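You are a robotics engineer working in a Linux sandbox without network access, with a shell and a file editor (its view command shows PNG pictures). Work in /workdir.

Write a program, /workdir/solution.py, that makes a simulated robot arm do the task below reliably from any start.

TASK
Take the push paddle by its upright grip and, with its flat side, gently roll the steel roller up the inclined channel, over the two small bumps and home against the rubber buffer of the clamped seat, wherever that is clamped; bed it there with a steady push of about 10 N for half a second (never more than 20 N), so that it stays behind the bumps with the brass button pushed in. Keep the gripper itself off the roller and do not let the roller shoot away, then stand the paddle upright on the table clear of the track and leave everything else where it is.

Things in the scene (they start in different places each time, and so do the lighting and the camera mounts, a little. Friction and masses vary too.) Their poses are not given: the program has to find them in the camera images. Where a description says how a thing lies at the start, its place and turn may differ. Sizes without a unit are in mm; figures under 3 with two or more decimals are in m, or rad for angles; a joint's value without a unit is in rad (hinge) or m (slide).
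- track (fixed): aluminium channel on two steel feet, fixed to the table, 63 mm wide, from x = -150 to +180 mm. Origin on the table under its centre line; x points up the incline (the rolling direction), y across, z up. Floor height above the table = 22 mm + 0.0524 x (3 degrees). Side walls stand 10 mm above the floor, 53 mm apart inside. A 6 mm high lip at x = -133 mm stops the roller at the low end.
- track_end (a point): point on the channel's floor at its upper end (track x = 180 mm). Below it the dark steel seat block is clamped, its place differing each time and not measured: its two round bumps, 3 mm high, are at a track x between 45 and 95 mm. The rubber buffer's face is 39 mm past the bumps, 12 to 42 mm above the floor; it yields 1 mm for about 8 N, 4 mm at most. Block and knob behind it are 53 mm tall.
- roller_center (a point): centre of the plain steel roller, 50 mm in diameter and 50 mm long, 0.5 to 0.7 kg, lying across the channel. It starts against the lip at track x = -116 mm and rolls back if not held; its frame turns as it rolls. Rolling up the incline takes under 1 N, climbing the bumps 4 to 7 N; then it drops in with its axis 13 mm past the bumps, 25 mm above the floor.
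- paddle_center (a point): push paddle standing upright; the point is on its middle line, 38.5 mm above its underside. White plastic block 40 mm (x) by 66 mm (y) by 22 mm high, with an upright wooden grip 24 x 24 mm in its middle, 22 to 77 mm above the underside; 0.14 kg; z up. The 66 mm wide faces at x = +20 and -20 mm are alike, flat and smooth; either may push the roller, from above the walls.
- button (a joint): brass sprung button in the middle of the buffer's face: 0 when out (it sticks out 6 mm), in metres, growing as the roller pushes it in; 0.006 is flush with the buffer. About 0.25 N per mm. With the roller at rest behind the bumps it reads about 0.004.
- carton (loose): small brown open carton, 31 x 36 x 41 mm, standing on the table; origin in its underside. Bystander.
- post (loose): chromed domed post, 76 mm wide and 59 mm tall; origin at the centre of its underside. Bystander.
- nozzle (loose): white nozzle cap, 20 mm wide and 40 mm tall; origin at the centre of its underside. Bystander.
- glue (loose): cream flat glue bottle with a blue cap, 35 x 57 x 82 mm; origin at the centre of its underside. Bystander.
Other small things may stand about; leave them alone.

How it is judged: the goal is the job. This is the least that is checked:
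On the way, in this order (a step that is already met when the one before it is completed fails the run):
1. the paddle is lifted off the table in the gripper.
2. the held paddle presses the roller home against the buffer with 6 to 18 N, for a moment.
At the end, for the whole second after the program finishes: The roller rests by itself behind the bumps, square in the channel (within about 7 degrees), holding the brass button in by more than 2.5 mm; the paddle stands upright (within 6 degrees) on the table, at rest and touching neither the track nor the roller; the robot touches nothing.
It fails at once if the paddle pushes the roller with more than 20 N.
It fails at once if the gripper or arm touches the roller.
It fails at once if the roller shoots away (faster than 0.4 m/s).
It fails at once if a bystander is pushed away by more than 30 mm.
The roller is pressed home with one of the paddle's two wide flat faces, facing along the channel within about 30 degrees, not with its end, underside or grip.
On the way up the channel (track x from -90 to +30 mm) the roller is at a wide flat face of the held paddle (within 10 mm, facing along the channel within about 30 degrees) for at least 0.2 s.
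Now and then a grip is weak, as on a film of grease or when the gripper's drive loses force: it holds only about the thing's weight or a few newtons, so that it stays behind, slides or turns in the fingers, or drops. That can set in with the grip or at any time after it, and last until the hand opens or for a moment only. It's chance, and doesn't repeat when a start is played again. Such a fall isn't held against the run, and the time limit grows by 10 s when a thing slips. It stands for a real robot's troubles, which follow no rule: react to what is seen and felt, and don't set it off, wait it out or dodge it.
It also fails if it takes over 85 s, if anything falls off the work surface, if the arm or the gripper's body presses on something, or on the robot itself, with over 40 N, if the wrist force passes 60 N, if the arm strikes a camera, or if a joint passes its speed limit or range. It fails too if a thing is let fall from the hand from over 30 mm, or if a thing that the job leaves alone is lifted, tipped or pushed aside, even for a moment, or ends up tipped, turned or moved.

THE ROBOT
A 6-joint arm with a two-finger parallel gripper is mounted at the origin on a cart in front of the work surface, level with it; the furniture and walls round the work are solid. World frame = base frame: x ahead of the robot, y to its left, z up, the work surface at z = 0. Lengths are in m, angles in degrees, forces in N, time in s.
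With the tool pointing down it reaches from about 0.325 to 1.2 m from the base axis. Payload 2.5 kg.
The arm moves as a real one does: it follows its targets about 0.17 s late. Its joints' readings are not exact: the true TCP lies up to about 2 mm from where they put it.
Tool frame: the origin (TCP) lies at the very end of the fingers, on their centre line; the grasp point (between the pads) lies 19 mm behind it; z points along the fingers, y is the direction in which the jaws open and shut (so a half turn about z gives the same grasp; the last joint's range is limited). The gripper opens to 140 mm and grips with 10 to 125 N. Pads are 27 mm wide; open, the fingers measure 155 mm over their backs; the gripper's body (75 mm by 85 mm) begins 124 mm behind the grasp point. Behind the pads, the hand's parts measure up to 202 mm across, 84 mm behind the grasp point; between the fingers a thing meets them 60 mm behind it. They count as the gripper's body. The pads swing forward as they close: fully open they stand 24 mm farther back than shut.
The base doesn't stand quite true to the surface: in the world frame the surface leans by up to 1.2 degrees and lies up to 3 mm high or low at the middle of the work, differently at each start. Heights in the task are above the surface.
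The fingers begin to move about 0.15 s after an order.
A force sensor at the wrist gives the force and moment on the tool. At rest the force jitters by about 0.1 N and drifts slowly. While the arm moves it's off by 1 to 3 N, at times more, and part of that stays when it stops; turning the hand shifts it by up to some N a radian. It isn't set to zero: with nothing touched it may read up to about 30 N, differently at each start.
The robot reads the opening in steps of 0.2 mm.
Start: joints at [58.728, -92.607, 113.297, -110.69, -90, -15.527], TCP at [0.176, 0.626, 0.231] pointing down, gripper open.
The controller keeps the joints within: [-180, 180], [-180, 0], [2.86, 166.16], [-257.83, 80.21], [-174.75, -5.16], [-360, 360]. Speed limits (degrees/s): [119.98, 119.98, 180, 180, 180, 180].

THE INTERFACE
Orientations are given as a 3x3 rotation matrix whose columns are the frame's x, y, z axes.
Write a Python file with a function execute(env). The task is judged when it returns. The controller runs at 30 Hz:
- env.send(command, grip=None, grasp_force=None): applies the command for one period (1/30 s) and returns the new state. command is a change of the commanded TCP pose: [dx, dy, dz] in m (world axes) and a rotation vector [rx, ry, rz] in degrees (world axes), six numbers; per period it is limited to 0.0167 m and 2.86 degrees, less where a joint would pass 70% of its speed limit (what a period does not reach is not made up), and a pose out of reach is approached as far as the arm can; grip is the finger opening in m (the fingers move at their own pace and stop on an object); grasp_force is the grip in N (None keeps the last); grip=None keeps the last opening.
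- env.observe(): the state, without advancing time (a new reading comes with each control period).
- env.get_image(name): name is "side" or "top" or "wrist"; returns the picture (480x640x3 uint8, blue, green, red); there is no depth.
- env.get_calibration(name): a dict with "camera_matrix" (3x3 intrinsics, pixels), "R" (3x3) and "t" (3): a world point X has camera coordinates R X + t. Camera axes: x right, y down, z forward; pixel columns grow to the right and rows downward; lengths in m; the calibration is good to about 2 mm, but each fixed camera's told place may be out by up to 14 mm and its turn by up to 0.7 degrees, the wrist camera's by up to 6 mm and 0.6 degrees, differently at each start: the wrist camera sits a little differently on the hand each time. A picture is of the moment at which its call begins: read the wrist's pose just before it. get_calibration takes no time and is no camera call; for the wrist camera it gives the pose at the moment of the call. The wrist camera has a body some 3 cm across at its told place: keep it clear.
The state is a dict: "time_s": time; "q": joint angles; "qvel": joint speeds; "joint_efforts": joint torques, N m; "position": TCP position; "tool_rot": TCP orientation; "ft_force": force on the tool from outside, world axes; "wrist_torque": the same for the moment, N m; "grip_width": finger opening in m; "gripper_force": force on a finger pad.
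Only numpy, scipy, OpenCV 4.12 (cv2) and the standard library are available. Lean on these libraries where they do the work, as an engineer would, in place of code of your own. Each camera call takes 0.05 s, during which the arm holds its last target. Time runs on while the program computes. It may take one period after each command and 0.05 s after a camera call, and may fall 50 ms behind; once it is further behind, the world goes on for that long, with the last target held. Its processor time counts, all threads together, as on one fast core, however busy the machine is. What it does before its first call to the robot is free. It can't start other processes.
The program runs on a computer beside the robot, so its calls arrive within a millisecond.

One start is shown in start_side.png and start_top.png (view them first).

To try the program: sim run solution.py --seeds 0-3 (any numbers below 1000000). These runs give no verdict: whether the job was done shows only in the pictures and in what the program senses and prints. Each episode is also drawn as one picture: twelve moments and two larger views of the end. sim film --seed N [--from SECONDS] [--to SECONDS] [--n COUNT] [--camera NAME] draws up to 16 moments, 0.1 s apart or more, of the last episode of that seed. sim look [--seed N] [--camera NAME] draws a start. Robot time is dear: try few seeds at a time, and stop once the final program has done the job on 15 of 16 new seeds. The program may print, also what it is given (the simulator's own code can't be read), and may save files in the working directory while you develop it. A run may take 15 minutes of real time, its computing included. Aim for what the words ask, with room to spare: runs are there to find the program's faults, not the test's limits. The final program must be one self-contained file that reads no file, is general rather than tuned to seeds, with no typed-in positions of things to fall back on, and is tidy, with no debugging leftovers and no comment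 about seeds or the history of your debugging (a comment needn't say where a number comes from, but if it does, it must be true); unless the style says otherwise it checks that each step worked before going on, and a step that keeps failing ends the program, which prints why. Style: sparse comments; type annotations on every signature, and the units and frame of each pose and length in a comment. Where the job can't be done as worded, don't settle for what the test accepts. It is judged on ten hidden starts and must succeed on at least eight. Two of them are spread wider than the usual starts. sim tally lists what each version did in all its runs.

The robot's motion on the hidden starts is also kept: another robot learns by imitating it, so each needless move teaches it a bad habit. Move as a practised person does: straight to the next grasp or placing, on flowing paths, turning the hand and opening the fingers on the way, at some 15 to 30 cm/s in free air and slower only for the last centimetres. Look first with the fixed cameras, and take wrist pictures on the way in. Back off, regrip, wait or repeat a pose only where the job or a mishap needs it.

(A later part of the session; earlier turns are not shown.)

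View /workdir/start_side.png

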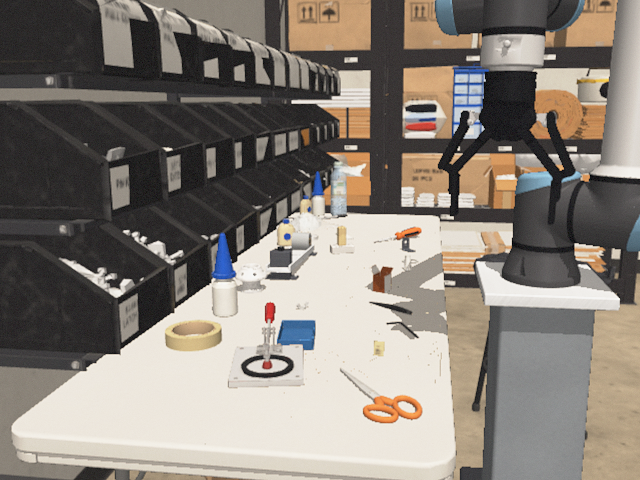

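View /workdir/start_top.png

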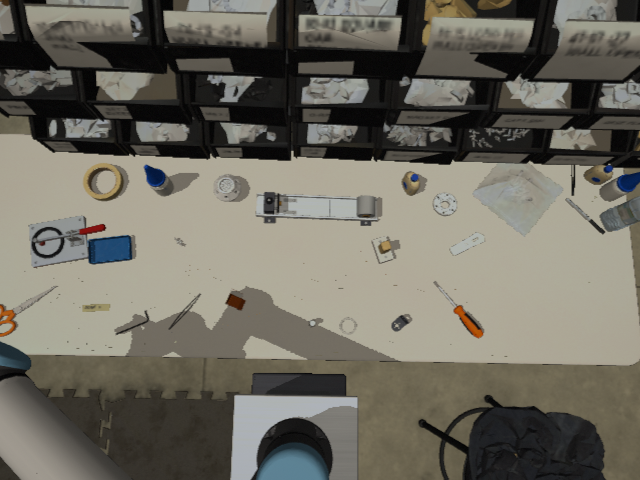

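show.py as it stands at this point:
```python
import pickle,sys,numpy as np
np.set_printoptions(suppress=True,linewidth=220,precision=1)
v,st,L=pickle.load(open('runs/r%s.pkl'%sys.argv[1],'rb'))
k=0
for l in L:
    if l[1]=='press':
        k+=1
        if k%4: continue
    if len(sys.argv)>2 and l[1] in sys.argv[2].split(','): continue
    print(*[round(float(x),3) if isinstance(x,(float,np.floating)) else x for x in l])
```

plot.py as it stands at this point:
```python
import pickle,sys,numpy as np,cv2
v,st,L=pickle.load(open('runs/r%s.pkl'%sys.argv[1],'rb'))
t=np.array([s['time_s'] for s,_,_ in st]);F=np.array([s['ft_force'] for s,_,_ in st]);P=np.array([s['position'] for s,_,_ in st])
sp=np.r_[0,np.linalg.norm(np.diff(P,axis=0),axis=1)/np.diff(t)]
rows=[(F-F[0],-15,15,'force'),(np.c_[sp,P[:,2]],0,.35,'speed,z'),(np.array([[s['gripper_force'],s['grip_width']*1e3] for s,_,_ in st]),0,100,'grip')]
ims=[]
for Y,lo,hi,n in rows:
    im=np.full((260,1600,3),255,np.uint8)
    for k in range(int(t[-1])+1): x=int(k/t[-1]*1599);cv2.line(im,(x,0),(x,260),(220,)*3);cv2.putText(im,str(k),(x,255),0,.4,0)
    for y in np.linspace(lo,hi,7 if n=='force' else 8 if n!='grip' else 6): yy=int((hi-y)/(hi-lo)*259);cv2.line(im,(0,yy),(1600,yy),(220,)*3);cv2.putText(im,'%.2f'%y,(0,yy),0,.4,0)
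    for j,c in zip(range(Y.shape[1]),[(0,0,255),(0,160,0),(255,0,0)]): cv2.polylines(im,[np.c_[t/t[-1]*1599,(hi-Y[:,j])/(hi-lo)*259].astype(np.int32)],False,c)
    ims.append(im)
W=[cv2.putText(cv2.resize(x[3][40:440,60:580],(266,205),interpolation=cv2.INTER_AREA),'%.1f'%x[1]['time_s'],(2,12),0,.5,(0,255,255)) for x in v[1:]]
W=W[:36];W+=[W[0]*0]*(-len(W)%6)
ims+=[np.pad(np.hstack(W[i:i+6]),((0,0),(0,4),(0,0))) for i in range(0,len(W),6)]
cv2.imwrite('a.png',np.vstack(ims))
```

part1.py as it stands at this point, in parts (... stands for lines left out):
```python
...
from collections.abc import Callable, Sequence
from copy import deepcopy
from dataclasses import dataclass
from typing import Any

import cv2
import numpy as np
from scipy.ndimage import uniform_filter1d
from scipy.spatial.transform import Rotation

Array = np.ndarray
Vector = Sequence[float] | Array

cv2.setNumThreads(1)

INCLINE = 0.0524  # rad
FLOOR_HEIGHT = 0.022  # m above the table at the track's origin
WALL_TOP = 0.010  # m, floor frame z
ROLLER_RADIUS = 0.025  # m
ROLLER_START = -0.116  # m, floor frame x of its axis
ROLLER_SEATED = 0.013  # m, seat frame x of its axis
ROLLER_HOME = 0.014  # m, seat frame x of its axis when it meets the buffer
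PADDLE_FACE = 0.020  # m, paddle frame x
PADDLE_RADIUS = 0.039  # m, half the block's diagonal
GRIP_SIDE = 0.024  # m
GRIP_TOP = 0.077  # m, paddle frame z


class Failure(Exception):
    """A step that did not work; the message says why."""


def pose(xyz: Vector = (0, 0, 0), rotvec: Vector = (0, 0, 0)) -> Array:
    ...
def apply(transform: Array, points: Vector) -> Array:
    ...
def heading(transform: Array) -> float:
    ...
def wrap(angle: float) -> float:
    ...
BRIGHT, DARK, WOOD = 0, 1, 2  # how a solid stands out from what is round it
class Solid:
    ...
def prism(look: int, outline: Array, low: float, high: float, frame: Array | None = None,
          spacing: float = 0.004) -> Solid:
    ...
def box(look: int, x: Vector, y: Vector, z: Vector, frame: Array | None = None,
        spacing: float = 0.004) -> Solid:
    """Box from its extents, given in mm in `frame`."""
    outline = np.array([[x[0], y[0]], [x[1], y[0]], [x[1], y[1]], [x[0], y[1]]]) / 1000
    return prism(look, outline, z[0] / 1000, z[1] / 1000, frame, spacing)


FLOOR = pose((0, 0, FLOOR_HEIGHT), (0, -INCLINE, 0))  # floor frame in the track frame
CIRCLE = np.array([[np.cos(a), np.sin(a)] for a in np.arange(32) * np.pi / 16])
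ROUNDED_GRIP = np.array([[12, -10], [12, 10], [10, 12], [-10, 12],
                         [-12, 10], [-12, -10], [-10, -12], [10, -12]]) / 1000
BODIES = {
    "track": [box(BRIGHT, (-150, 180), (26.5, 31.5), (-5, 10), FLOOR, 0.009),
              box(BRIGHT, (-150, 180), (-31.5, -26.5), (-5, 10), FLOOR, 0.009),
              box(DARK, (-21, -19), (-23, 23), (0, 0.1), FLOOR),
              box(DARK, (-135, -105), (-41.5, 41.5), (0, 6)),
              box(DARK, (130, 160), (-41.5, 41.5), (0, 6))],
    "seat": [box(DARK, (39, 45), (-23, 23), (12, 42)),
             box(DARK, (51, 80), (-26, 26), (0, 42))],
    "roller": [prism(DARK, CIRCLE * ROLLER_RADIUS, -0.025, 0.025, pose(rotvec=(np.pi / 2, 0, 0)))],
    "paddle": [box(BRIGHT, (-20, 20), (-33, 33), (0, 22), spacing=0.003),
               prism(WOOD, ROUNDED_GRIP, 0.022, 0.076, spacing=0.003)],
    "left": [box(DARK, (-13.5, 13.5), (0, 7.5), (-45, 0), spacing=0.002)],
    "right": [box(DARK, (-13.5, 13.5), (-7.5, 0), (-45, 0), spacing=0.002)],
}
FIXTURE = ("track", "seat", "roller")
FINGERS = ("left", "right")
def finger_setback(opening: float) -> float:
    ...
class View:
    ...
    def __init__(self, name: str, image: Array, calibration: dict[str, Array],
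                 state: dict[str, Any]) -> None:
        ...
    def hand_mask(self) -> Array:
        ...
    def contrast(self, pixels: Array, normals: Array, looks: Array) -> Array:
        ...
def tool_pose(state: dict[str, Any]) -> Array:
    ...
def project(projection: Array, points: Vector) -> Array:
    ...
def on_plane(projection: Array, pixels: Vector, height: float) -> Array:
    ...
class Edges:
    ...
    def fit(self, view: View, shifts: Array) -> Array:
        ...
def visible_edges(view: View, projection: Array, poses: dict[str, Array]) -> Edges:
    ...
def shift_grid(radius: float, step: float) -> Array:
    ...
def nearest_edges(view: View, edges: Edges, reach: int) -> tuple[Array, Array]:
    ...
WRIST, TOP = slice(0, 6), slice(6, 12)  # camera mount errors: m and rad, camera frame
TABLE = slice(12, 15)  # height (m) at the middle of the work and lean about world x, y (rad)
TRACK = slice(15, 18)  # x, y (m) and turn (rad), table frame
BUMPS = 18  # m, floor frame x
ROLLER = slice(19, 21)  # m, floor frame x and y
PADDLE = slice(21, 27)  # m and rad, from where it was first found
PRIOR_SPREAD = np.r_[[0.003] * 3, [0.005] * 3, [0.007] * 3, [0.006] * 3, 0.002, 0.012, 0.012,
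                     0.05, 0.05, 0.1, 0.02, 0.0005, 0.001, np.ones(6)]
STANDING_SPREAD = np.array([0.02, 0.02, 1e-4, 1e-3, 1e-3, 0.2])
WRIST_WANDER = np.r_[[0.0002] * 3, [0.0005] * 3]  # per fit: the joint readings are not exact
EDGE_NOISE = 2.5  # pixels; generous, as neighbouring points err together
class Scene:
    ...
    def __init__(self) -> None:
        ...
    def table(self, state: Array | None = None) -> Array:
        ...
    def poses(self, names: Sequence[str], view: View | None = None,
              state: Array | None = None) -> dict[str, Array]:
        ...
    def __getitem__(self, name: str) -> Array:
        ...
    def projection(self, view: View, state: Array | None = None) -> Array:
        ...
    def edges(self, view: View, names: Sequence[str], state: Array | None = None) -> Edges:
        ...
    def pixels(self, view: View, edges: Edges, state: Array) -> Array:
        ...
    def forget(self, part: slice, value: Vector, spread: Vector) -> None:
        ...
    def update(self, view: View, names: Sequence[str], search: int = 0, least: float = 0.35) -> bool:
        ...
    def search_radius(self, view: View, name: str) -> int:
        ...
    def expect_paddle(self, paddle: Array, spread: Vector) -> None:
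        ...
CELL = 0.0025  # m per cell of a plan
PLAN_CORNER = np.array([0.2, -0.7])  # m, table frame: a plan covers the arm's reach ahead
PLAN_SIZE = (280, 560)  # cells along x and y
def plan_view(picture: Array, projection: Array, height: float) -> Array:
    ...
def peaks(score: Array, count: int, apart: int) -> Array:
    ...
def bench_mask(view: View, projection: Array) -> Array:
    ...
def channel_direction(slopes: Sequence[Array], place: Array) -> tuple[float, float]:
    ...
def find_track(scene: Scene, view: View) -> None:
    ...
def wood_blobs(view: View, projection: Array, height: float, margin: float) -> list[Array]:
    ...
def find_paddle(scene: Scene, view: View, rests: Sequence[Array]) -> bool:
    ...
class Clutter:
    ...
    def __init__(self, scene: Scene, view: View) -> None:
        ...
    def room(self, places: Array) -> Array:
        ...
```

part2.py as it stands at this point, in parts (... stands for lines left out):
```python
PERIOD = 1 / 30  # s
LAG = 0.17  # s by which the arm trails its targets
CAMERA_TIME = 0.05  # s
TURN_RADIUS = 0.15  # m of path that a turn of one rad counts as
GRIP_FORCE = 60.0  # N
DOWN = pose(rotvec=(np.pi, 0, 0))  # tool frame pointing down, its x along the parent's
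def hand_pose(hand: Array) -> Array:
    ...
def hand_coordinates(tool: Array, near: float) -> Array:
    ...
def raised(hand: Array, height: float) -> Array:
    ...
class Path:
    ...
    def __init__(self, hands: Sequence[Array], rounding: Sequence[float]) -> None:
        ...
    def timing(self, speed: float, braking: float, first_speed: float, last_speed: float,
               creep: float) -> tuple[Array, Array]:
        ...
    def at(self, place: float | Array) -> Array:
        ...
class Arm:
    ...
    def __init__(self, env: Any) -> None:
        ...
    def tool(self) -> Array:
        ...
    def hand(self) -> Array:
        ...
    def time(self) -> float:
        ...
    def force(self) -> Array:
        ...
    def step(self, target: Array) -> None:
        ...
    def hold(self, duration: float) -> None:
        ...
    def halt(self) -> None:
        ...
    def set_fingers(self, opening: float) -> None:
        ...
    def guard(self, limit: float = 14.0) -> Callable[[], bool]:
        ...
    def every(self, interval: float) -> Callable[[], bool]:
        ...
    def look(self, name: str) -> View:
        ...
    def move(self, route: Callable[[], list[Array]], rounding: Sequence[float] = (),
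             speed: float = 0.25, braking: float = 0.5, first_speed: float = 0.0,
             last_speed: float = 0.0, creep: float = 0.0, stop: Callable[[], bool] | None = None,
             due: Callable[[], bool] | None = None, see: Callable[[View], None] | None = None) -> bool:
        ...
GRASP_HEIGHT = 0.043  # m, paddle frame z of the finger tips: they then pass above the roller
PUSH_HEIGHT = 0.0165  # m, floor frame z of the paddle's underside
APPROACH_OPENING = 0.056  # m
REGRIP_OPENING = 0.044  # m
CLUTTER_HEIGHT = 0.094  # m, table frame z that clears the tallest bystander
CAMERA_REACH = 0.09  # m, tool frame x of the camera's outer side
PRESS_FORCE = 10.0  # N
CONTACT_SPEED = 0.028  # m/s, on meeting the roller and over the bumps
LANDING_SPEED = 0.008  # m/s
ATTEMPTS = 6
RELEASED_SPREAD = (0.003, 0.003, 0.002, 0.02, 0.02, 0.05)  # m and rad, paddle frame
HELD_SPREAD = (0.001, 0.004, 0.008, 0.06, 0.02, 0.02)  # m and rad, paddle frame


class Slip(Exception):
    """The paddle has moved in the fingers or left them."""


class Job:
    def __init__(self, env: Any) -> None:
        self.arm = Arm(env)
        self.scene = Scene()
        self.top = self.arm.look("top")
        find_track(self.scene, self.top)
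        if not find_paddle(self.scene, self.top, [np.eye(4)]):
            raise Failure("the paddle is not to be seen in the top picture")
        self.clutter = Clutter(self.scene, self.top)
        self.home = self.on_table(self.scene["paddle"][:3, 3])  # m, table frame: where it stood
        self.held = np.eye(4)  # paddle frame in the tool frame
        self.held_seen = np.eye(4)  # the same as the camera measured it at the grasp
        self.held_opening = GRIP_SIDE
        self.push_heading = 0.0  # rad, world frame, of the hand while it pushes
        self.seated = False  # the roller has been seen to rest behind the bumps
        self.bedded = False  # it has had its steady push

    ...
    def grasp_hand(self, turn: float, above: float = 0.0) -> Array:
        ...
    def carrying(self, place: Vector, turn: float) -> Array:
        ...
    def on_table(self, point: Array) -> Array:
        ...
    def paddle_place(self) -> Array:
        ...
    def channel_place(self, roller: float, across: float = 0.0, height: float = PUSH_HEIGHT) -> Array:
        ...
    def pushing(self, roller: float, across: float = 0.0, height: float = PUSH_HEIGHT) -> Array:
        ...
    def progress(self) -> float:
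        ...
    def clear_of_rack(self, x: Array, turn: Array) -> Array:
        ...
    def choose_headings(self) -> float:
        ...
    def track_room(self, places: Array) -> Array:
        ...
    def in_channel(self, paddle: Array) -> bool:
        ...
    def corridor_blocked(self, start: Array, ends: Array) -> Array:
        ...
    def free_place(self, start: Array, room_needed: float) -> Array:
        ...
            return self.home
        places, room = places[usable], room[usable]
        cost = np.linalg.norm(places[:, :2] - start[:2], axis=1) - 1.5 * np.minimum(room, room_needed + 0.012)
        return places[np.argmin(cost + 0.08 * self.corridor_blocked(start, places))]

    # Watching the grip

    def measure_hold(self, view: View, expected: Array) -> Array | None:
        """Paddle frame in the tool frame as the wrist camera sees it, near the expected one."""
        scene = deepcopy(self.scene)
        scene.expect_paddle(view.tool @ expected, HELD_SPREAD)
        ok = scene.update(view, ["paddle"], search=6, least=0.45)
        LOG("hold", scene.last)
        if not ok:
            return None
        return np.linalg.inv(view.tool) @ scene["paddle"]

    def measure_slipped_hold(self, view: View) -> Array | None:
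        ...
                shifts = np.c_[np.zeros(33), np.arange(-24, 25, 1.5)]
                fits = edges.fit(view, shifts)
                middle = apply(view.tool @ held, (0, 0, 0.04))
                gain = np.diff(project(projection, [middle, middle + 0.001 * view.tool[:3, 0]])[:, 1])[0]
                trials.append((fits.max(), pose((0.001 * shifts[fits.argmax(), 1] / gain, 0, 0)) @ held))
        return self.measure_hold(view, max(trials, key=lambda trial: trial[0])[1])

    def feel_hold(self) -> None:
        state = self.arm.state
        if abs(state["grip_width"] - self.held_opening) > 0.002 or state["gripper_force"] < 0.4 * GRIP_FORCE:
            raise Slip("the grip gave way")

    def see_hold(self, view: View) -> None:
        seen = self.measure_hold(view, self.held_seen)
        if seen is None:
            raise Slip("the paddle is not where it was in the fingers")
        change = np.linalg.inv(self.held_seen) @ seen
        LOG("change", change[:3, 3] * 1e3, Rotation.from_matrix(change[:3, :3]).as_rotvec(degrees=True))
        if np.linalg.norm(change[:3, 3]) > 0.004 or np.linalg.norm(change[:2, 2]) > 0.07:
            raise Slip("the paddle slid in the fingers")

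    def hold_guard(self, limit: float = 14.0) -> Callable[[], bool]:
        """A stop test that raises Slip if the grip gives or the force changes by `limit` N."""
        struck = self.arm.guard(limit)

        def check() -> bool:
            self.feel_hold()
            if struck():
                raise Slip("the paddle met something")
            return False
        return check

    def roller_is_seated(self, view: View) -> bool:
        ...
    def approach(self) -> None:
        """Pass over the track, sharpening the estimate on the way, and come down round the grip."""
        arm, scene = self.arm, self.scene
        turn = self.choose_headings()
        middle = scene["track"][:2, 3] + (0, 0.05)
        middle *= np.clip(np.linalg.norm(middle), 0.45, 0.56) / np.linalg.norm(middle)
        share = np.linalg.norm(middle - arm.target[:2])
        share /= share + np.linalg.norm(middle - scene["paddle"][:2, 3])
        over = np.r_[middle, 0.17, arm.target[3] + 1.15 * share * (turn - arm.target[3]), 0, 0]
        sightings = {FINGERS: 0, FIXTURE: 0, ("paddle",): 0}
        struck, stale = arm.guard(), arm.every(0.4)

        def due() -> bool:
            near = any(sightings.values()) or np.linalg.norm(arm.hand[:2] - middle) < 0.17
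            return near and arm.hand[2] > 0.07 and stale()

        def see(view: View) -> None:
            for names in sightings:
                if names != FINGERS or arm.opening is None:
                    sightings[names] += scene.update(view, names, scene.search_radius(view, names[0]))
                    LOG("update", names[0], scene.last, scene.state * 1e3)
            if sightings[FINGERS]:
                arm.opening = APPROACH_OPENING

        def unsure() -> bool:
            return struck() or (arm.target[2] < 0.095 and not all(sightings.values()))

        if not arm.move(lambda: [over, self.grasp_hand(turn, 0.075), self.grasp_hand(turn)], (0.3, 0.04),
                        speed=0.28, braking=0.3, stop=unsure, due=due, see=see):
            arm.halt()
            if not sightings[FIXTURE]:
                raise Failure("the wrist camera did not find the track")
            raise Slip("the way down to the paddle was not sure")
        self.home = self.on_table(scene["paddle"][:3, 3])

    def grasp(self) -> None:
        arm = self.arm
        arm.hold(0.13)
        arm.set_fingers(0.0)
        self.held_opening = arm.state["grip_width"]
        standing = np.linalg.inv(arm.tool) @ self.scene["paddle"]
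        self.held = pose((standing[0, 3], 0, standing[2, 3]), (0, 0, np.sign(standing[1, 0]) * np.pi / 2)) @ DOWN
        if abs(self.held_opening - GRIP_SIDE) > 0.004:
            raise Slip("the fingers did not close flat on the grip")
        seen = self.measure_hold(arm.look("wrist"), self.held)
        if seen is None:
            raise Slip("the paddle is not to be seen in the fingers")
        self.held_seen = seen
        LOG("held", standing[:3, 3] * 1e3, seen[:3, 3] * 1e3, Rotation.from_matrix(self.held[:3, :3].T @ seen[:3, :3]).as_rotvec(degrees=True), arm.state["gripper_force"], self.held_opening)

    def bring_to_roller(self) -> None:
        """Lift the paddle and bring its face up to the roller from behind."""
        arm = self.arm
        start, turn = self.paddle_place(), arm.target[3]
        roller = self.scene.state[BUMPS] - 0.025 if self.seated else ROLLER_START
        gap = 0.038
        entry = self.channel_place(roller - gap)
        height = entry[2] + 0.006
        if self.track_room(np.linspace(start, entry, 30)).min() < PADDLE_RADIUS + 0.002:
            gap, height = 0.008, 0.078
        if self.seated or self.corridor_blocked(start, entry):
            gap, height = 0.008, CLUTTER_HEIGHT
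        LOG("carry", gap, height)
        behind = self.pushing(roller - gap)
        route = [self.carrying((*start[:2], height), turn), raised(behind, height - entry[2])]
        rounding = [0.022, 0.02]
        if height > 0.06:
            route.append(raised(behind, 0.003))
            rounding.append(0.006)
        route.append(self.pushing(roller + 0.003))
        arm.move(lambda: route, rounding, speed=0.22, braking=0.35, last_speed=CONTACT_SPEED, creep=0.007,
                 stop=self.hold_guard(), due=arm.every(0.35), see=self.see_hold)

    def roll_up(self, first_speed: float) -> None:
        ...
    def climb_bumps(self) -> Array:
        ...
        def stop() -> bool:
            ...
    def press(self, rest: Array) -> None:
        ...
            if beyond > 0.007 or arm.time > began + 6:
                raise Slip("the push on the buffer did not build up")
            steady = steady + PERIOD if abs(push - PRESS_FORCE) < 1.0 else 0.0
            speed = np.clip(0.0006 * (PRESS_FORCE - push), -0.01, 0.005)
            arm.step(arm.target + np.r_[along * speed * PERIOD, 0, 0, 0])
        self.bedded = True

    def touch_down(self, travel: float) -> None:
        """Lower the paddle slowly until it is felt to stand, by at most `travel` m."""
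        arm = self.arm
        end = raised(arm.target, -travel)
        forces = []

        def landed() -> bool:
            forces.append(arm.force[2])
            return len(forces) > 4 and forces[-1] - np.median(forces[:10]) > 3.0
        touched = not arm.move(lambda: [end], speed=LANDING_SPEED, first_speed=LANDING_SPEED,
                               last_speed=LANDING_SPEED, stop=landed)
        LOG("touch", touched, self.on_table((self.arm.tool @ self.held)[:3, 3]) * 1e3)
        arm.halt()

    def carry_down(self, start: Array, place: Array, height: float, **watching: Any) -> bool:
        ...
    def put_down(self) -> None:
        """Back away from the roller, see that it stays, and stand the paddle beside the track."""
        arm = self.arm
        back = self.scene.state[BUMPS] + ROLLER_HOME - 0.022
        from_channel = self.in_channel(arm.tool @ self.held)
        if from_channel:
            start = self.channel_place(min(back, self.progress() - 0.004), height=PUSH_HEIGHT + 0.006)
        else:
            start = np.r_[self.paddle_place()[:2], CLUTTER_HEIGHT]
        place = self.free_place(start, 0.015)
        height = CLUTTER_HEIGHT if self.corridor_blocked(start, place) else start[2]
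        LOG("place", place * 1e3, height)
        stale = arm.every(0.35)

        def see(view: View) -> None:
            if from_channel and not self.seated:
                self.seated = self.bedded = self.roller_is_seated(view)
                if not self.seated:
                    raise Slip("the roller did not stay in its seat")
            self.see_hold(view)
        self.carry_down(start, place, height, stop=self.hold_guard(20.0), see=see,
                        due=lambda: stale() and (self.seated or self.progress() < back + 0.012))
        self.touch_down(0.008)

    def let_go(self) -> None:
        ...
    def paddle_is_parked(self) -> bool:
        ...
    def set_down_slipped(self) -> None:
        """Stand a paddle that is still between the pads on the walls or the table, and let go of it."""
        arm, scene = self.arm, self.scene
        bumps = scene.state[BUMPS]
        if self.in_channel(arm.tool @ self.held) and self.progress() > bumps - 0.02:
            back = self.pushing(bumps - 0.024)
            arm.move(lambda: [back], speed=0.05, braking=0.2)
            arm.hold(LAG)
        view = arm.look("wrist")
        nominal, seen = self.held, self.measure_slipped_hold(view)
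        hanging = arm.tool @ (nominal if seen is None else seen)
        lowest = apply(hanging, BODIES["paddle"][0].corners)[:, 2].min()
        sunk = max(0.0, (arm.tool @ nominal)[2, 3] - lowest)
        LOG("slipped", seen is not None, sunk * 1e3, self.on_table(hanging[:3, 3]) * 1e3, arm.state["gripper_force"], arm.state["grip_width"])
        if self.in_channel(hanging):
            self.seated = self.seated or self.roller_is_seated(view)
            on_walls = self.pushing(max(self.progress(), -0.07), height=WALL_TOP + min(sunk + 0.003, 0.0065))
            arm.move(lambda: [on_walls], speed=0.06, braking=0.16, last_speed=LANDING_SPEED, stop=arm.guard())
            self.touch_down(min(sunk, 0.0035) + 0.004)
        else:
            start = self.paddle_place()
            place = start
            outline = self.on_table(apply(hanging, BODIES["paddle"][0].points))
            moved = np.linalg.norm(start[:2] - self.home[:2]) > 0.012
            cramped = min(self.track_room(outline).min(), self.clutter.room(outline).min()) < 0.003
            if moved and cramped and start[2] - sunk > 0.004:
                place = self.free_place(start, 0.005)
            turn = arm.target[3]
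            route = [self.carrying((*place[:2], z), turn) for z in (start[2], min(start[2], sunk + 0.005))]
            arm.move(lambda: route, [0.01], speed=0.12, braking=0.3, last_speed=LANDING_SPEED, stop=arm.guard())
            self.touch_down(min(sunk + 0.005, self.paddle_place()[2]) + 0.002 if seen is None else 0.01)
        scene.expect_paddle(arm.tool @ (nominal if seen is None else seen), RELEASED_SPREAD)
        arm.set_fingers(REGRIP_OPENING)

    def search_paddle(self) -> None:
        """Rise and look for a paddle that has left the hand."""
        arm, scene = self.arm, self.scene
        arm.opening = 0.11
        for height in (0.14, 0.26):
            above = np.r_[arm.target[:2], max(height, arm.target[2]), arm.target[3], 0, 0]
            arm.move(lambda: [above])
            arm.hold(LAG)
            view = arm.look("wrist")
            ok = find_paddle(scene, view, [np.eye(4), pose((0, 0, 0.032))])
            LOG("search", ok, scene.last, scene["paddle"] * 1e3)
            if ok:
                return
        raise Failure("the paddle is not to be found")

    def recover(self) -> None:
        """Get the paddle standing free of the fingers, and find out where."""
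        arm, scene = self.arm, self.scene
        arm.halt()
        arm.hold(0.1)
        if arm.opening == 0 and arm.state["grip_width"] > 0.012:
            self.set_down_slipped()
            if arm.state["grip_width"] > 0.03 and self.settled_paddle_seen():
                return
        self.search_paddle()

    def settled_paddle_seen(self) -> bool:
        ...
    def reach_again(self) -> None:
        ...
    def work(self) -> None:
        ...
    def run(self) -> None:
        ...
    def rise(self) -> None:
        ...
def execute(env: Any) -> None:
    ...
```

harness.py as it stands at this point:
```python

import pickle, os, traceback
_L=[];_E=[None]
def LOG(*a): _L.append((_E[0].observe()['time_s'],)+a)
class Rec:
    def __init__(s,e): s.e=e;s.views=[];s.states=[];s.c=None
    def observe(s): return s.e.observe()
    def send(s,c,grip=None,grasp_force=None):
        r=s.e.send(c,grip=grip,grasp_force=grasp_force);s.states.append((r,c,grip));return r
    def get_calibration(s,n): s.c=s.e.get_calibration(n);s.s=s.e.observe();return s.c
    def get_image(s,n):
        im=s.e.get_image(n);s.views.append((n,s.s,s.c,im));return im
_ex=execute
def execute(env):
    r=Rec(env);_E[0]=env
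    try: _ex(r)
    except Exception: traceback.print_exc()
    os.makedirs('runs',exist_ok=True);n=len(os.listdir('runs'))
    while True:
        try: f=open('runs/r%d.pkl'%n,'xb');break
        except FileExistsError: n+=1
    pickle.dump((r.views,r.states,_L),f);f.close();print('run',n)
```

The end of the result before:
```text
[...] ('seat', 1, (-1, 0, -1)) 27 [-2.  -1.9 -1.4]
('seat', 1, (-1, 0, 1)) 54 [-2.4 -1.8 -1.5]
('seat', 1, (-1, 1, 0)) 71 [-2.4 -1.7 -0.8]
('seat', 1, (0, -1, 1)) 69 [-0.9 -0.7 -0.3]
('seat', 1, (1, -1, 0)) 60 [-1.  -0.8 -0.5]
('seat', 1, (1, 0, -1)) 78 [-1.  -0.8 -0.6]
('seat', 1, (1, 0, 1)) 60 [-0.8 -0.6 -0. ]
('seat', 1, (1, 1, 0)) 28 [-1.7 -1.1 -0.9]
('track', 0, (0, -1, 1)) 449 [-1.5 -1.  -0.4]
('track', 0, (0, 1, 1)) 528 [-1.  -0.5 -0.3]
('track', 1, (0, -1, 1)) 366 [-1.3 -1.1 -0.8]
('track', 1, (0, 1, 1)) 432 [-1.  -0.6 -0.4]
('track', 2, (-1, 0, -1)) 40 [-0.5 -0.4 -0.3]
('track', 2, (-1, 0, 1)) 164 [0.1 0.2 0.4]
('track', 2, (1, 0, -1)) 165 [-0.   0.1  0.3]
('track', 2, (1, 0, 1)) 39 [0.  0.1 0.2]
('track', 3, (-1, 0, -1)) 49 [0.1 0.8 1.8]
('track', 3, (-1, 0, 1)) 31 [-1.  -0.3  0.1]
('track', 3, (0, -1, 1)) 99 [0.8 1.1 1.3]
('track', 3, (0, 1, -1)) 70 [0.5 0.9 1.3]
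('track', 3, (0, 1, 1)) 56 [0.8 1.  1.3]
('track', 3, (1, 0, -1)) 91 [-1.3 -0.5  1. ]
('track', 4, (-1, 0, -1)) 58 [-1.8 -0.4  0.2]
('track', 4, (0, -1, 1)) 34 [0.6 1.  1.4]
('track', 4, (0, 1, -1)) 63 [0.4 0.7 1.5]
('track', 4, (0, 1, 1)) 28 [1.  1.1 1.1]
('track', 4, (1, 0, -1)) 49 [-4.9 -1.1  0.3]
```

```bash
cd /workdir; python3 - <<'E'
s=open('part1.py').read()
s=s.replace("(-41.5, 41.5)","(-42.5, 42.5)").replace("(39, 45), (-23, 23), (12, 42)","(39.4, 44.6), (-22.5, 22.5), (12.4, 41.6)").replace("(51, 80), (-26, 26), (0, 42)","(52.5, 79.5), (-25.3, 25.3), (0, 41.6)")
s=s.replace("(-13.5, 13.5), (0, 7.5), (-45, 0)","(-13, 13), (0, 7.2), (-35, 0)").replace("(-13.5, 13.5), (-7.5, 0), (-45, 0)","(-13, 13), (-7.2, 0), (-35, 0)")
s=s.replace("(-20, 20), (-33, 33), (0, 22)","(-19.4, 19.4), (-32.6, 32.6), (0, 22)")
s=s.replace('''[[12, -10], [12, 10], [10, 12], [-10, 12],
                         [-12, 10], [-12, -10], [-10, -12], [10, -12]]) / 1000''','''[[6, -5], [6, 5], [5, 6], [-5, 6],
                         [-6, 5], [-6, -5], [-5, -6], [5, -6]]) * 0.0115 / 6''')
s=s.replace("BODIES = {","BODIES = {  # outlines as the cameras see them, a little inside the rounded edges")
s=s.replace("(26.5, 31.5)","(27, 31)").replace("(-31.5, -26.5)","(-31, -27)")
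open('part1.py','w').write(s)

s=open('part2.py').read()
a=s.index("    def measure_hold");b=s.index("    def feel_hold")
s=s[:a]+'''    def grip_ends(self, view: View, sunk: float = 0.0) -> Array:
        """Pixels of the grip's foot and its far top edge, with the paddle slid out by `sunk` m."""
        side = np.sign(self.held[0, 1]) * GRIP_SIDE / 2
        ends = [(0, side, BLOCK_TOP - sunk), (0, -side, GRIP_TOP - sunk)]
        return project(self.scene.projection(view), apply(view.tool @ self.held, ends))

    def grip_rows(self, view: View, expected: Array) -> Array:
        """Picture rows, nearest the expected ones, where the wood begins and ends; else nan."""
        column = round(self.grip_ends(view)[:, 0].mean())
        slope = np.gradient(np.median(view.warmth[:, column - 8:column + 9], axis=1))
        rows = np.full(2, np.nan)
        for end, sign in enumerate((1, -1)):
            found = find_peaks(sign * slope, height=0.03, prominence=0.025)[0]
            found = found[np.abs(found - expected[end]) < 40]
            if len(found):
                row = found[np.abs(found - expected[end]).argmin()]
                before, here, after = slope[row - 1:row + 2]
                rows[end] = row + 0.5 * (after - before) / (2 * here - before - after)
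        return rows

    def sunk_depth(self, view: View) -> float:
        """About how far the paddle's lowest corner hangs below its place in the grasp; m."""
        foot, top = self.grip_rows(view, self.held_rows) - self.held_rows
        depths = np.linspace(0, GRIP_TOP - GRASP_HEIGHT, 8)
        rises = np.array([self.grip_ends(view)[:, 1] - self.grip_ends(view, depth)[:, 1] for depth in depths])
        if np.isnan(foot + top):
            return depths[-1]
        sunk = np.interp(-top, rises[:, 1], depths)
        return float(sunk + 0.0006 * abs(foot + np.interp(sunk, depths, rises[:, 0])))

'''+s[b:]
a=s.index("    def see_hold");b=s.index("    def hold_guard")
s=s[:a]+'''    def see_hold(self, view: View) -> None:
        foot, top = self.grip_rows(view, self.held_rows) - self.held_rows
        LOG("change", foot, top)
        if not abs(foot) < 2.0 or top < -2.5:
            raise Slip("the paddle slid in the fingers")

'''+s[b:]
a=s.index("        seen = self.measure_hold(arm.look");b=s.index("    def bring_to_roller")
s=s[:a]+'''        view = arm.look("wrist")
        expected = self.grip_ends(view)[:, 1]
        rows = self.grip_rows(view, expected)
        if not abs(rows[0] - expected[0]) < 10:
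            raise Slip("the paddle is not seen to sit right in the fingers")
        self.held_rows = np.array([rows[0], rows[1] if abs(rows[1] - expected[1]) < 12 else expected[1]])
        LOG("held", standing[:3, 3] * 1e3, rows - expected, arm.state["gripper_force"], self.held_opening)

'''+s[b:]
s=s.replace("        self.held_seen = np.eye(4)  # the same as the camera measured it at the grasp\n","        self.held_rows = np.zeros(2)  # where the wrist camera saw the grip's ends at the grasp\n")
s=s.replace("HELD_SPREAD = (0.001, 0.004, 0.008, 0.06, 0.02, 0.02)  # m and rad, paddle frame\n","")
s=s.replace('''        self.home = self.on_table(scene["paddle"][:3, 3])

    def grasp''','''        self.home = self.on_table(scene["paddle"][:3, 3])
        self.clutter = Clutter(scene, self.top)

    def grasp''').replace("        arm.hold(0.13)\n","        arm.hold(0.1)\n")
a=s.index("        nominal, seen = self.held, self.measure_slipped");b=s.index("    def search_paddle")
s=s[:a]+'''        sunk = self.sunk_depth(view)
        hanging = arm.tool @ self.held
        LOG("slipped", sunk * 1e3, self.on_table(hanging[:3, 3]) * 1e3, arm.state["gripper_force"], arm.state["grip_width"])
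        if self.in_channel(hanging) and self.progress() > ROLLER_START - 0.003:
            self.seated = self.seated or self.roller_is_seated(view)
            above = min(sunk + 0.004, PUSH_HEIGHT - WALL_TOP)
            on_walls = self.pushing(max(self.progress(), -0.07), height=WALL_TOP + above)
            arm.move(lambda: [on_walls], speed=0.06, braking=0.16, stop=arm.guard())
        else:
            start = place = self.paddle_place()
            outline = self.on_table(apply(hanging, BODIES["paddle"][0].points))
            moved = np.linalg.norm(start[:2] - self.home[:2]) > 0.015
            if self.track_room(outline).min() < 0.002 or (moved and self.clutter.room(outline).min() < 0.003):
                place = self.free_place(start, 0.005)
            above = min(start[2], sunk + 0.004)
            route = [self.carrying((*place[:2], z), arm.target[3]) for z in (start[2], above)]
            arm.move(lambda: route, [0.01], speed=0.12, braking=0.3, stop=arm.guard())
        self.touch_down(above + 0.001, 0.014)
        scene.expect_paddle(arm.tool @ self.held, RELEASED_SPREAD)
        arm.set_fingers(REGRIP_OPENING)

'''+s[b:]
s=s.replace("def touch_down(self, travel: float) -> None:","def touch_down(self, travel: float, speed: float = LANDING_SPEED) -> None:").replace("slowly until it is felt to stand, by at most `travel` m.","at `speed` (m/s) until it is felt to stand, by at most `travel` m.")
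s=s.replace('''speed=LANDING_SPEED, first_speed=LANDING_SPEED,
                               last_speed=LANDING_SPEED, stop=landed)''','''speed=speed, first_speed=speed, last_speed=speed, stop=landed)''')
open('part2.py','w').write(s)
s=open('part1.py').read()
s=s.replace("from scipy.spatial.t","from scipy.signal import find_peaks\nfrom scipy.spatial.t").replace("GRIP_TOP =","BLOCK_TOP = 0.022  # m, paddle frame z\nGRIP_TOP =")
open('part1.py','w').write(s)
E
cat > t_err.py <<'E'
import part1 as S,pickle,cv2,numpy as np,sys
np.set_printoptions(suppress=True,linewidth=200,precision=1)
for r in map(int,sys.argv[1:]):
    o,st,L=pickle.load(open('runs/r%d.pkl'%r,'rb'))
    tg=[l[0] for l in L if l[1]=='held'][0]
    V=[S.View(n,im,c,s) for n,s,c,im in o if s['time_s']<tg-.2];sc=S.Scene();S.find_track(sc,V[0]);S.find_paddle(sc,V[0],[np.eye(4)])
    for k,v in enumerate(V[1:]):
        for n in (S.FINGERS,S.FIXTURE,('paddle',))[k>0:]: sc.update(v,n,sc.search_radius(v,n[0]))
    F=sc['floor'];pz=sc['paddle'][2,3];b=sc.state[18]
    for n,s,c,im in o:
        if s['time_s']>tg:
            v=S.View(n,im,c,s);sc.update(v,('track','seat'),4)
    print(r,(S.apply(np.linalg.inv(F)@sc['floor'],[(-.14,0,0),(.05,0,0)])*1e3-[(-140,0,0),(50,0,0)]).ravel(),round((sc['paddle'][2,3]-pz)*1e3,1),round((sc.state[18]-b)*1e3,1))
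E
python3 t_err.py 0 1 2 3 4; cat part1.py part2.py harness.py > dev.py; sim run dev.py --seeds 5-10 | grep -v drawn
```

```text
0 [ 0.7 -0.2 -0.3  0.7 -0.1  0.3] -0.8 -0.1
1 [-0.5 -0.6 -0.2 -0.5 -0.8 -0.3] -0.6 0.2
2 [ 0.1  0.2  0.1  0.1  0.2 -0. ] 0.1 -0.1
3 [-0.1 -0.5 -0.1 -0.1 -0.5 -0.1] -0.0 0.1
4 [0.1 0.8 0.3 0.1 0.9 0.4] 0.1 -0.1
seed 5: ran (16.68 s, 0.22 s of it while the program computed)
  peaks (forces smoothed over 0.04 s; joint_speed as a share of its limit): {'wrist_N': 10.34, 'joint_speed': 0.3}
  printed:
    run 6
seed 6: ran (16.32 s, 0.25 s of it while the program computed)
  peaks (forces smoothed over 0.04 s; joint_speed as a share of its limit): {'wrist_N': 10.32, 'joint_speed': 0.46}
  printed:
    run 5
seed 7: ran (16.87 s, 0.42 s of it while the program computed)
  peaks (forces smoothed over 0.04 s; joint_speed as a share of its limit): {'wrist_N': 10.01, 'joint_speed': 0.51}
  printed:
    run 7
seed 8: ran (18.08 s, 0.6 s of it while the program computed)
  peaks (forces smoothed over 0.04 s; joint_speed as a share of its limit): {'wrist_N': 10.03, 'joint_speed': 0.44}
  printed:
    run 8
seed 9: ran (21.85 s, 0.27 s of it while the program computed)
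  peaks (forces smoothed over 0.04 s; joint_speed as a share of its limit): {'wrist_N': 10.91, 'joint_speed': 0.33}
  printed:
    At 5.6 s the grip gave way; taking hold afresh.
    At 7.2 s the grip gave way; taking hold afresh.
    At 8.8 s the grip gave way; taking hold afresh.
    run 10
seed 10: ran (17.87 s, 0.77 s of it while the program computed)
  peaks (forces smoothed over 0.04 s; joint_speed as a share of its limit): {'wrist_N': 10.35, 'joint_speed': 0.33}
  printed:
    run 9
6 run
```

```bash
cd /workdir; for i in 5 6 7 8 9 10; do echo == $i; python3 show.py $i update,hold,press | paste -sd'|' ; done; python3 plot.py 10; python3 -c "
import pickle
v,st,L=pickle.load(open('runs/r10.pkl','rb'))
for s,c,g in st:
    if 5.2<s['time_s']<9.2: print(s['time_s'],g,s['grip_width'],s['gripper_force'],s['position'][2].round(4))
" | awk 'NR%2'
```

View /workdir/a.png

```text
== 5
5.267 held [ 0.6 -1.6 43.5] [ 1.7 -2.4] 58.706 0.022|5.267 carry 0.038 0.034|5.683 change 0.027 0.006|6.1 change 0.002 0.005|6.483 change 0.007 0.002|6.9 change 0.014 -0.019|8.65 change 0.006 -0.017|11.55 place [509.3 129.5   0. ] 0.045|12.0 seated 0.631 -1.914|12.0 change 0.016 -0.012|12.383 change 0.002 -0.021|12.8 change 0.024 -0.011|13.633 touch True [508.4 131.2   0.8]|15.017 final 0.929 [ 0.2  0.9 -0.8  6.3 -1.4  8.9]
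== 6
5.15 held [-0.3 -0.2 43.3] [ 2.  -2.5] 59.681 0.022|5.15 carry 0.038 0.034|5.533 change -0.141 0.024|5.917 change -0.166 0.075|6.3 change -0.171 0.003|6.717 change -0.154 0.043|8.333 change -0.181 0.304|11.667 place [415.3  15.7   0. ] 0.044|12.117 seated 0.739 -1.117|12.117 change -0.183 0.231|12.533 change -0.182 0.134|12.95 change -0.155 0.051|13.367 change -0.156 0.015|14.0 touch True [415.2  15.7   0.2]|15.383 final 0.935 [-0.5 -0.2 -0.9 -1.7  0.1  7.8]
== 7
5.042 held [ 0.2 -0.3 43.3] [ 2.5 -2.3] 59.183 0.022|5.042 carry 0.038 0.034|5.425 change -0.031 -0.009|5.842 change 0.006 0.006|6.225 change 0.024 0.056|6.608 change 0.007 0.091|7.025 change 0.036 0.11|8.875 change 0.076 0.525|12.208 place [471.3  80.9   0. ] 0.046|12.658 seated 0.729 -0.71|12.658 change 0.023 0.481|13.075 change 0.05 0.507|13.492 change 0.032 0.439|14.192 touch True [471.2  80.9   1.3]|15.575 final 0.954 [-0.   0.4 -0.9  3.5 -4.   1.7]
== 8
5.9 held [-0.1  0.3 43.2] [3.4 0.4] 59.141 0.022|5.9 carry 0.038 0.034|6.283 change -0.012 -0.006|6.667 change -0.043 0.01|7.05 change -0.036 0.006|7.467 change 0.011 0.0|7.85 change -0.062 -0.017|8.267 change -0.045 -0.008|9.783 change -0.046 -0.005|12.983 place [498.2 152.3   0. ] 0.044|13.567 seated 0.68 -1.632|13.567 change -0.053 0.003|13.85 change -0.062 -0.064|14.267 change -0.055 -0.005|15.4 touch True [498.1 152.3  -2.8]|16.783 final 0.84 [ 0.6 -0.3 -0.1  5.5 -2.2 -3. ]
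== 9
5.867 held [ 0.3 -0.3 43.4] [ 2.5 -1.1] 59.518 0.022|5.867 carry 0.038 0.034|6.283 change 0.003 -0.026|6.667 change -0.028 -0.345|7.05 change -0.013 -0.326|7.467 change -0.004 -0.619|7.85 change 0.005 -0.622|9.767 change 0.017 -0.61|13.067 place [367.4  83.    0. ] 0.045|13.517 seated 0.644 -1.078|13.517 change 0.003 -0.604|13.9 change -0.015 -0.643|14.317 change -0.007 -0.619|15.183 touch True [367.4  83.    0.3]|16.567 final 0.832 [-0.  -0.5 -0.2  2.1 -2.1 -7. ]
== 10
5.45 held [ 0.3  0.2 43.1] [ 2.7 -0.4] 58.943 0.022|5.45 carry 0.038 0.034|5.8 slipped 3.887 [ 435.  -282.8    2.8] 4.762 0.024|6.0 touch False [ 434.8 -282.5    0.5]|6.417 settled True 0.722 [ 0.  -0.3  0.   0.  -0.   6.9]|7.0 held [ 0.3  0.1 43.3] [ 2.5 -1.1] 59.544 0.022|7.0 carry 0.038 0.034|7.383 slipped 0.014 [ 435.1 -282.6    4.5] 20.754 0.023|7.617 touch False [ 434.7 -282.1    0.7]|8.033 settled True 0.726 [ 0.2 -0.1  0.   0.  -0.   5.7]|8.617 held [ 0.3  0.1 43.3] [ 2.5 -0.9] 59.493 0.022|8.617 carry 0.038 0.034|9.033 slipped 0.014 [ 434.9 -282.     7. ] 21.7 0.023|9.4 touch False [ 434.4 -281.4    0.9]|9.817 settled True 0.72 [ 0.2 -0.1  0.   0.  -0.   5.5]|10.4 held [ 0.3  0.1 43.3] [ 2.5 -0.9] 59.455 0.022|10.4 carry 0.038 0.034|10.817 change -0.031 -0.05|11.233 change 0.0 0.015|11.617 change -0.012 -0.198|12.033 change -0.009 -0.203|13.517 change 0.009 -0.207|16.95 place [431.2 -94.    0. ] 0.044|17.4 seated 0.589 -0.427|17.4 change -0.005 -0.199|17.817 change -0.022 -0.163|18.233 change 0.002 -0.199|19.167 touch True [431.2 -93.9  -0.9]|20.55 final 0.915 [ 0.  -0.3 -0.7  6.6 -0.7 -2.8]
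5.2333 0.0 0.046029 0.0 0.0411
5.3 0.0 0.029541 0.0 0.0409
5.3667 0.0 0.022213 58.90016555786133 0.0411
5.4833 0.0 0.022213 58.94278407096863 0.0411
5.55 0.0 0.022213 58.8674658536911 0.0412
5.6167 0.0 0.023816 10.085543990135193 0.0417
5.6833 0.0 0.023816 5.10088674724102 0.0438
5.75 0.0 0.023816 4.762059152126312 0.0439
5.8667 0.0 0.023816 4.866314604878426 0.0425
5.9333 0.0 0.023816 4.817430004477501 0.0421
6.0 0.0 0.023816 4.807323440909386 0.0417
6.0667 0.044 0.023816 4.80915293097496 0.0411
6.1333 0.044 0.023816 4.7654832154512405 0.0412
6.2 0.044 0.026106 0.0 0.0414
6.2667 0.044 0.041678 0.0 0.0415
6.3333 0.044 0.043968 0.0 0.0416
6.45 0.044 0.043968 0.0 0.0417
6.5167 0.044 0.043968 0.0 0.0416
6.5833 0.044 0.043968 0.0 0.0415
6.65 0.044 0.043968 0.0 0.0413
6.7167 0.0 0.043968 0.0 0.0412
6.7833 0.0 0.043968 0.0 0.0412
6.85 0.0 0.034121 0.0 0.0412
6.9167 0.0 0.022213 59.046812653541565 0.0415
7.0333 0.0 0.022213 59.569435715675354 0.0414
7.1 0.0 0.022213 59.21172022819519 0.0415
7.1667 0.0 0.023129 30.590731501579285 0.042
7.2333 0.0 0.023358 21.410855054855347 0.0443
7.3 0.0 0.023358 20.788455605506897 0.0464
7.4167 0.0 0.023358 20.732386708259583 0.0442
7.4833 0.0 0.023358 20.730376839637756 0.0435
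7.55 0.0 0.023358 20.730485916137695 0.0429
7.6167 0.0 0.023358 20.73089361190796 0.0421
7.6833 0.044 0.023358 20.731166303157806 0.0414
7.75 0.044 0.023358 20.34772664308548 0.0415
7.8167 0.044 0.025648 0.0 0.0417
7.8833 0.044 0.041449 0.0 0.042
7.95 0.044 0.043968 0.0 0.0421
8.0667 0.044 0.043968 0.0 0.0421
8.1333 0.044 0.043968 0.0 0.0421
8.2 0.044 0.043968 0.0 0.0419
8.2667 0.044 0.043968 0.0 0.0415
8.3333 0.0 0.043968 0.0 0.0414
8.4 0.0 0.043968 0.0 0.0413
8.4667 0.0 0.034121 0.0 0.0413
8.5333 0.0 0.022213 59.009554982185364 0.0415
8.65 0.0 0.022213 59.52126324176788 0.0415
8.7167 0.0 0.022213 59.162635803222656 0.0415
8.7833 0.0 0.0229 36.62627041339874 0.0421
8.85 0.0 0.023358 22.577399611473083 0.0444
8.9167 0.0 0.023358 21.753123700618744 0.0484
8.9833 0.0 0.023358 21.700378954410553 0.0484
9.1 0.0 0.023358 21.68809711933136 0.0456
9.1667 0.0 0.023358 21.687564253807068 0.0448
```

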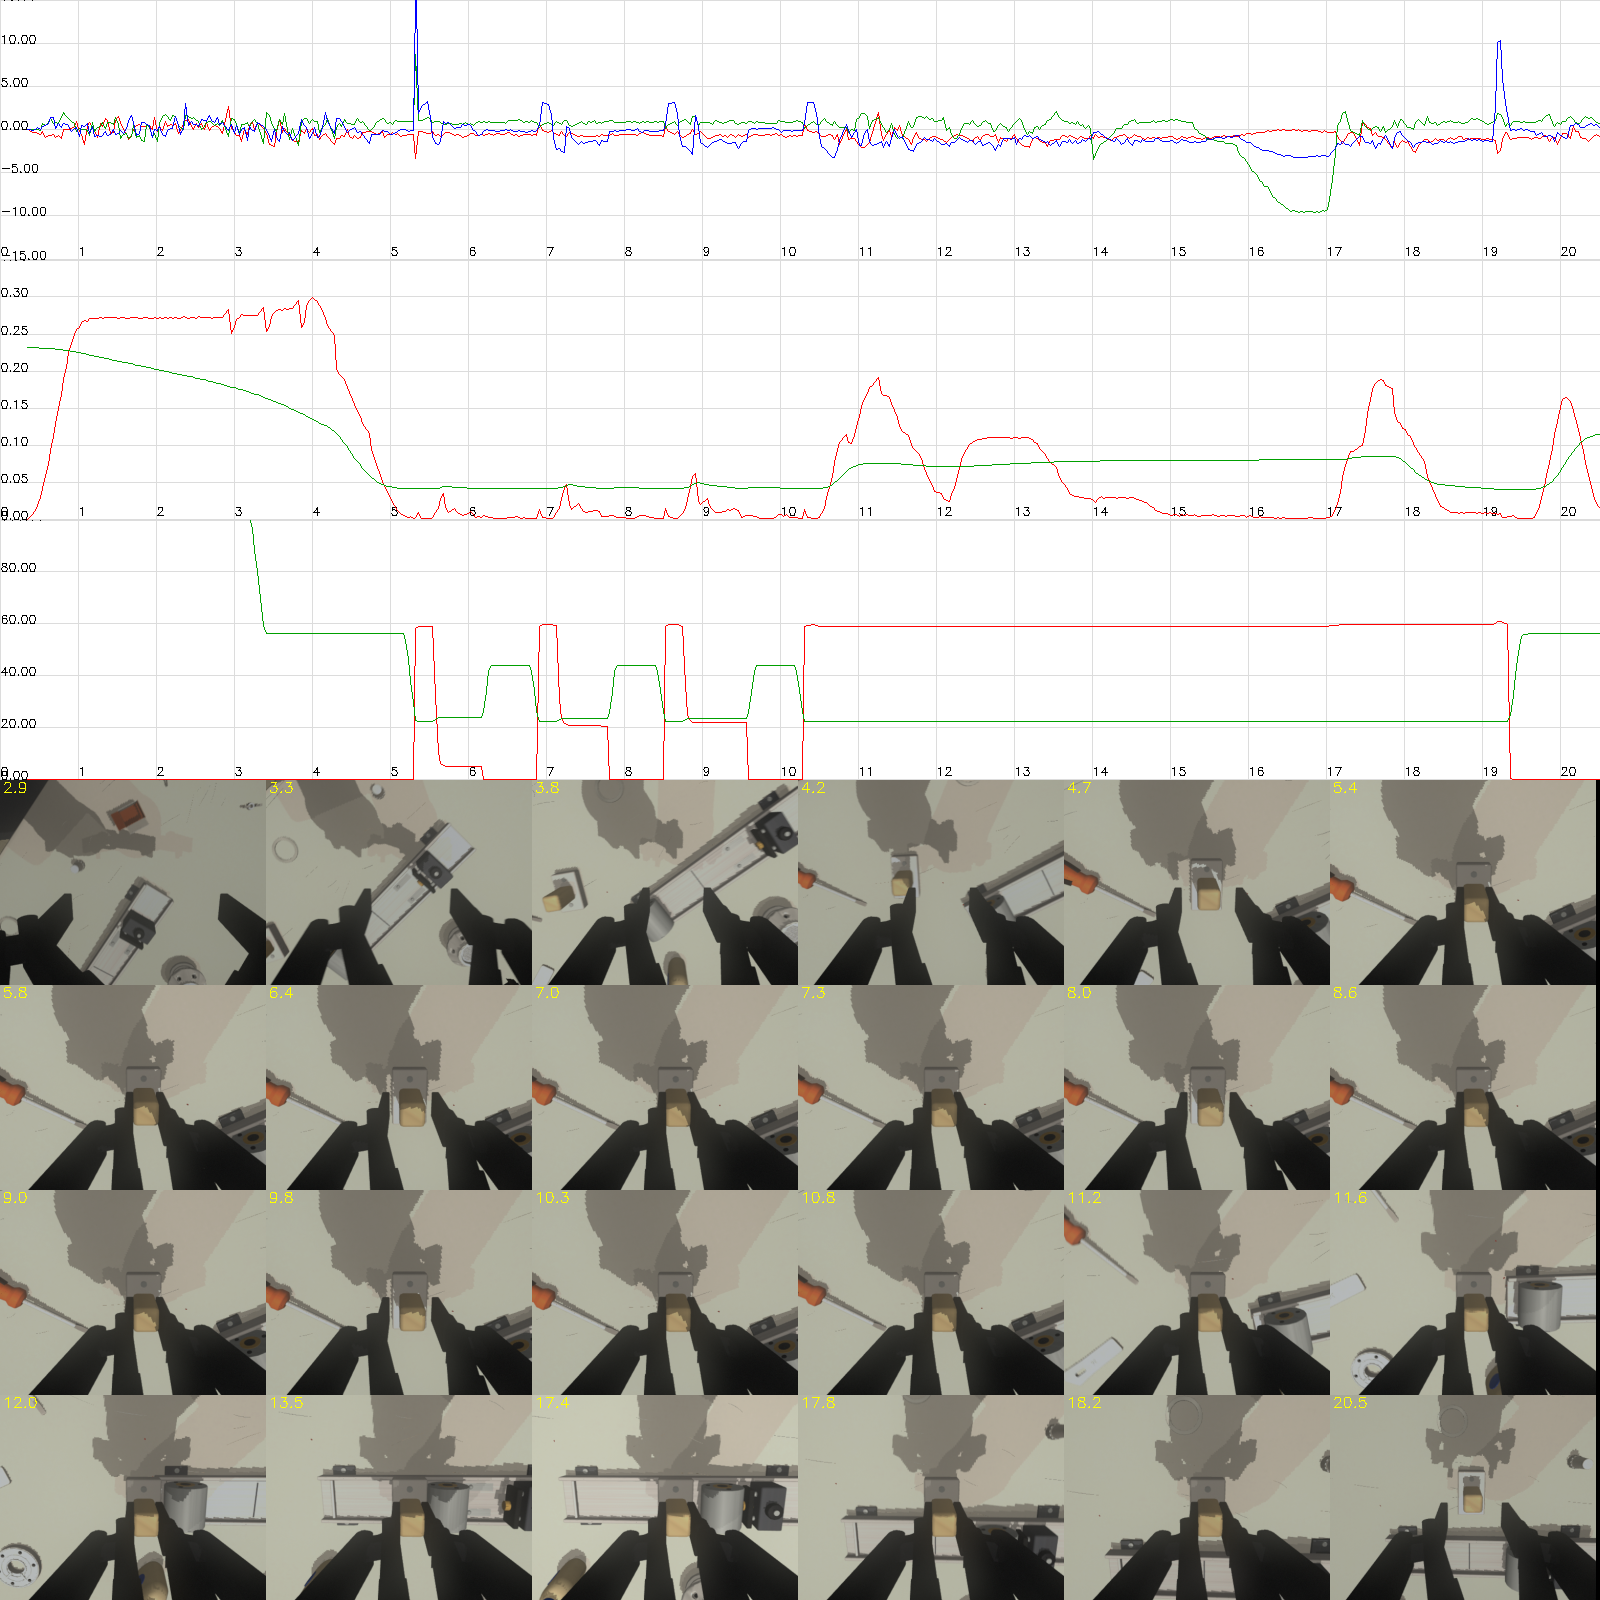

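```bash
cd /workdir; python3 - <<'E'
s=open('part2.py').read()
s=s.replace("ATTEMPTS = 6","ATTEMPTS = 12").replace("self.touch_down(0.008)","self.touch_down(0.011)")
open('part2.py','w').write(s)
s=open('harness.py').read()
s=s.replace('''    def observe(s): return s.e.observe()
''','''    inj=None;t0=None;fake=False
    def f(s,r):
        if s.fake and .02<r['grip_width']<.03: r=dict(r,grip_width=.0222,gripper_force=59.)
        return r
    def observe(s): return s.f(s.e.observe())
''').replace('''        r=s.e.send(c,grip=grip,grasp_force=grasp_force);s.states.append((r,c,grip));return r''','''        t=s.e.observe()['time_s']
        if grip!=0: s.fake=False
        if s.inj and s.t0 is None:
            m=[l[0] for l in _L if l[1]==s.inj[0]]
            if m and t>=m[0]+s.inj[1]: s.t0=t;s.fake=s.inj[3];LOG('INJECT',s.inj)
        if s.t0 is not None and s.inj:
            if grip!=0 or t>=s.t0+s.inj[2]-.001: s.inj=None
            else: grip=.0245
        r=s.e.send(c,grip=grip,grasp_force=grasp_force);s.states.append((r,c,grip));return s.f(r)''')
s=s.replace('''    try: _ex(r)''','''    if os.path.exists('inject.txt'):
        for k,line in enumerate(open('inject.txt')):
            try: open('claim%d'%k,'x').close();r.inj=eval(line);print('inject',r.inj);break
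            except FileExistsError: pass
    try: _ex(r)''')
open('harness.py','w').write(s)
E
cat > go.sh <<'E'
cat part1.py part2.py harness.py > dev.py; rm -f claim*; sim run dev.py --seeds $1 | sed 's/peaks (forces.*limit)//; /printed:/d; s/of it while the program computed//'; rm -f inject.txt claim*
E
cat > inject.txt <<'E'
('held',-0.0,9,True)
('held',0.8,0.5,True)
('held',2.4,9,True)
('press',1.0,9,False)
('place',0.0,9,True)
('place',0.55,9,True)
E
bash go.sh 11-16
```

```text
seed 11: ran (28.63 s, 0.37 s )
  : {'wrist_N': 11.01, 'joint_speed': 0.33}
    inject ('held', -0.0, 9, True)
    At 5.6 s the paddle slid in the fingers; taking hold afresh.
    At 16.9 s the roller did not stay in its seat; taking hold afresh.
    run 14
seed 12: ran (20.38 s, 0.22 s )
  : {'wrist_N': 23.39, 'joint_speed': 0.27}
    inject ('held', 0.8, 0.5, True)
    At 6.5 s the paddle met something; taking hold afresh.
    run 11
seed 13: ran (21.16 s, 0.21 s )
  : {'wrist_N': 10.43, 'joint_speed': 0.3}
    inject ('held', 2.4, 9, True)
    At 4.5 s the way down to the paddle was not sure; taking hold afresh.
    At 11.0 s the paddle slid in the fingers; taking hold afresh.
    run 12
seed 14: ran (22.21 s, 0.23 s )
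  : {'wrist_N': 11.08, 'joint_speed': 0.39}
    inject ('press', 1.0, 9, False)
    At 11.6 s the grip gave way; taking hold afresh.
    run 13
seed 15: stopped at 16.84 s: the force at the wrist passed 60 N (16.84 s, 0.2 s )
  : {'wrist_N': 61.14, 'joint_speed': 0.33}
    inject ('place', 0.0, 9, True)
    At 12.2 s the paddle slid in the fingers; taking hold afresh.
    At 16.3 s the paddle met something; taking hold afresh.
seed 16: stopped at 13.67 s: the force at the wrist passed 60 N (13.67 s, 0.24 s )
  : {'wrist_N': 62.86, 'joint_speed': 0.32}
    inject ('place', 0.55, 9, True)
    At 12.7 s the paddle slid in the fingers; taking hold afresh.
seed 11 drawn, picture: /workdir/pics/film_19_11.png
seed 12 drawn, picture: /workdir/pics/film_19_12.png
seed 13 drawn, picture: /workdir/pics/film_19_13.png
seed 14 drawn, picture: /workdir/pics/film_19_14.png
seed 15 drawn, picture: /workdir/pics/film_19_15.png
seed 16 drawn, picture: /workdir/pics/film_19_16.png
6 run
```

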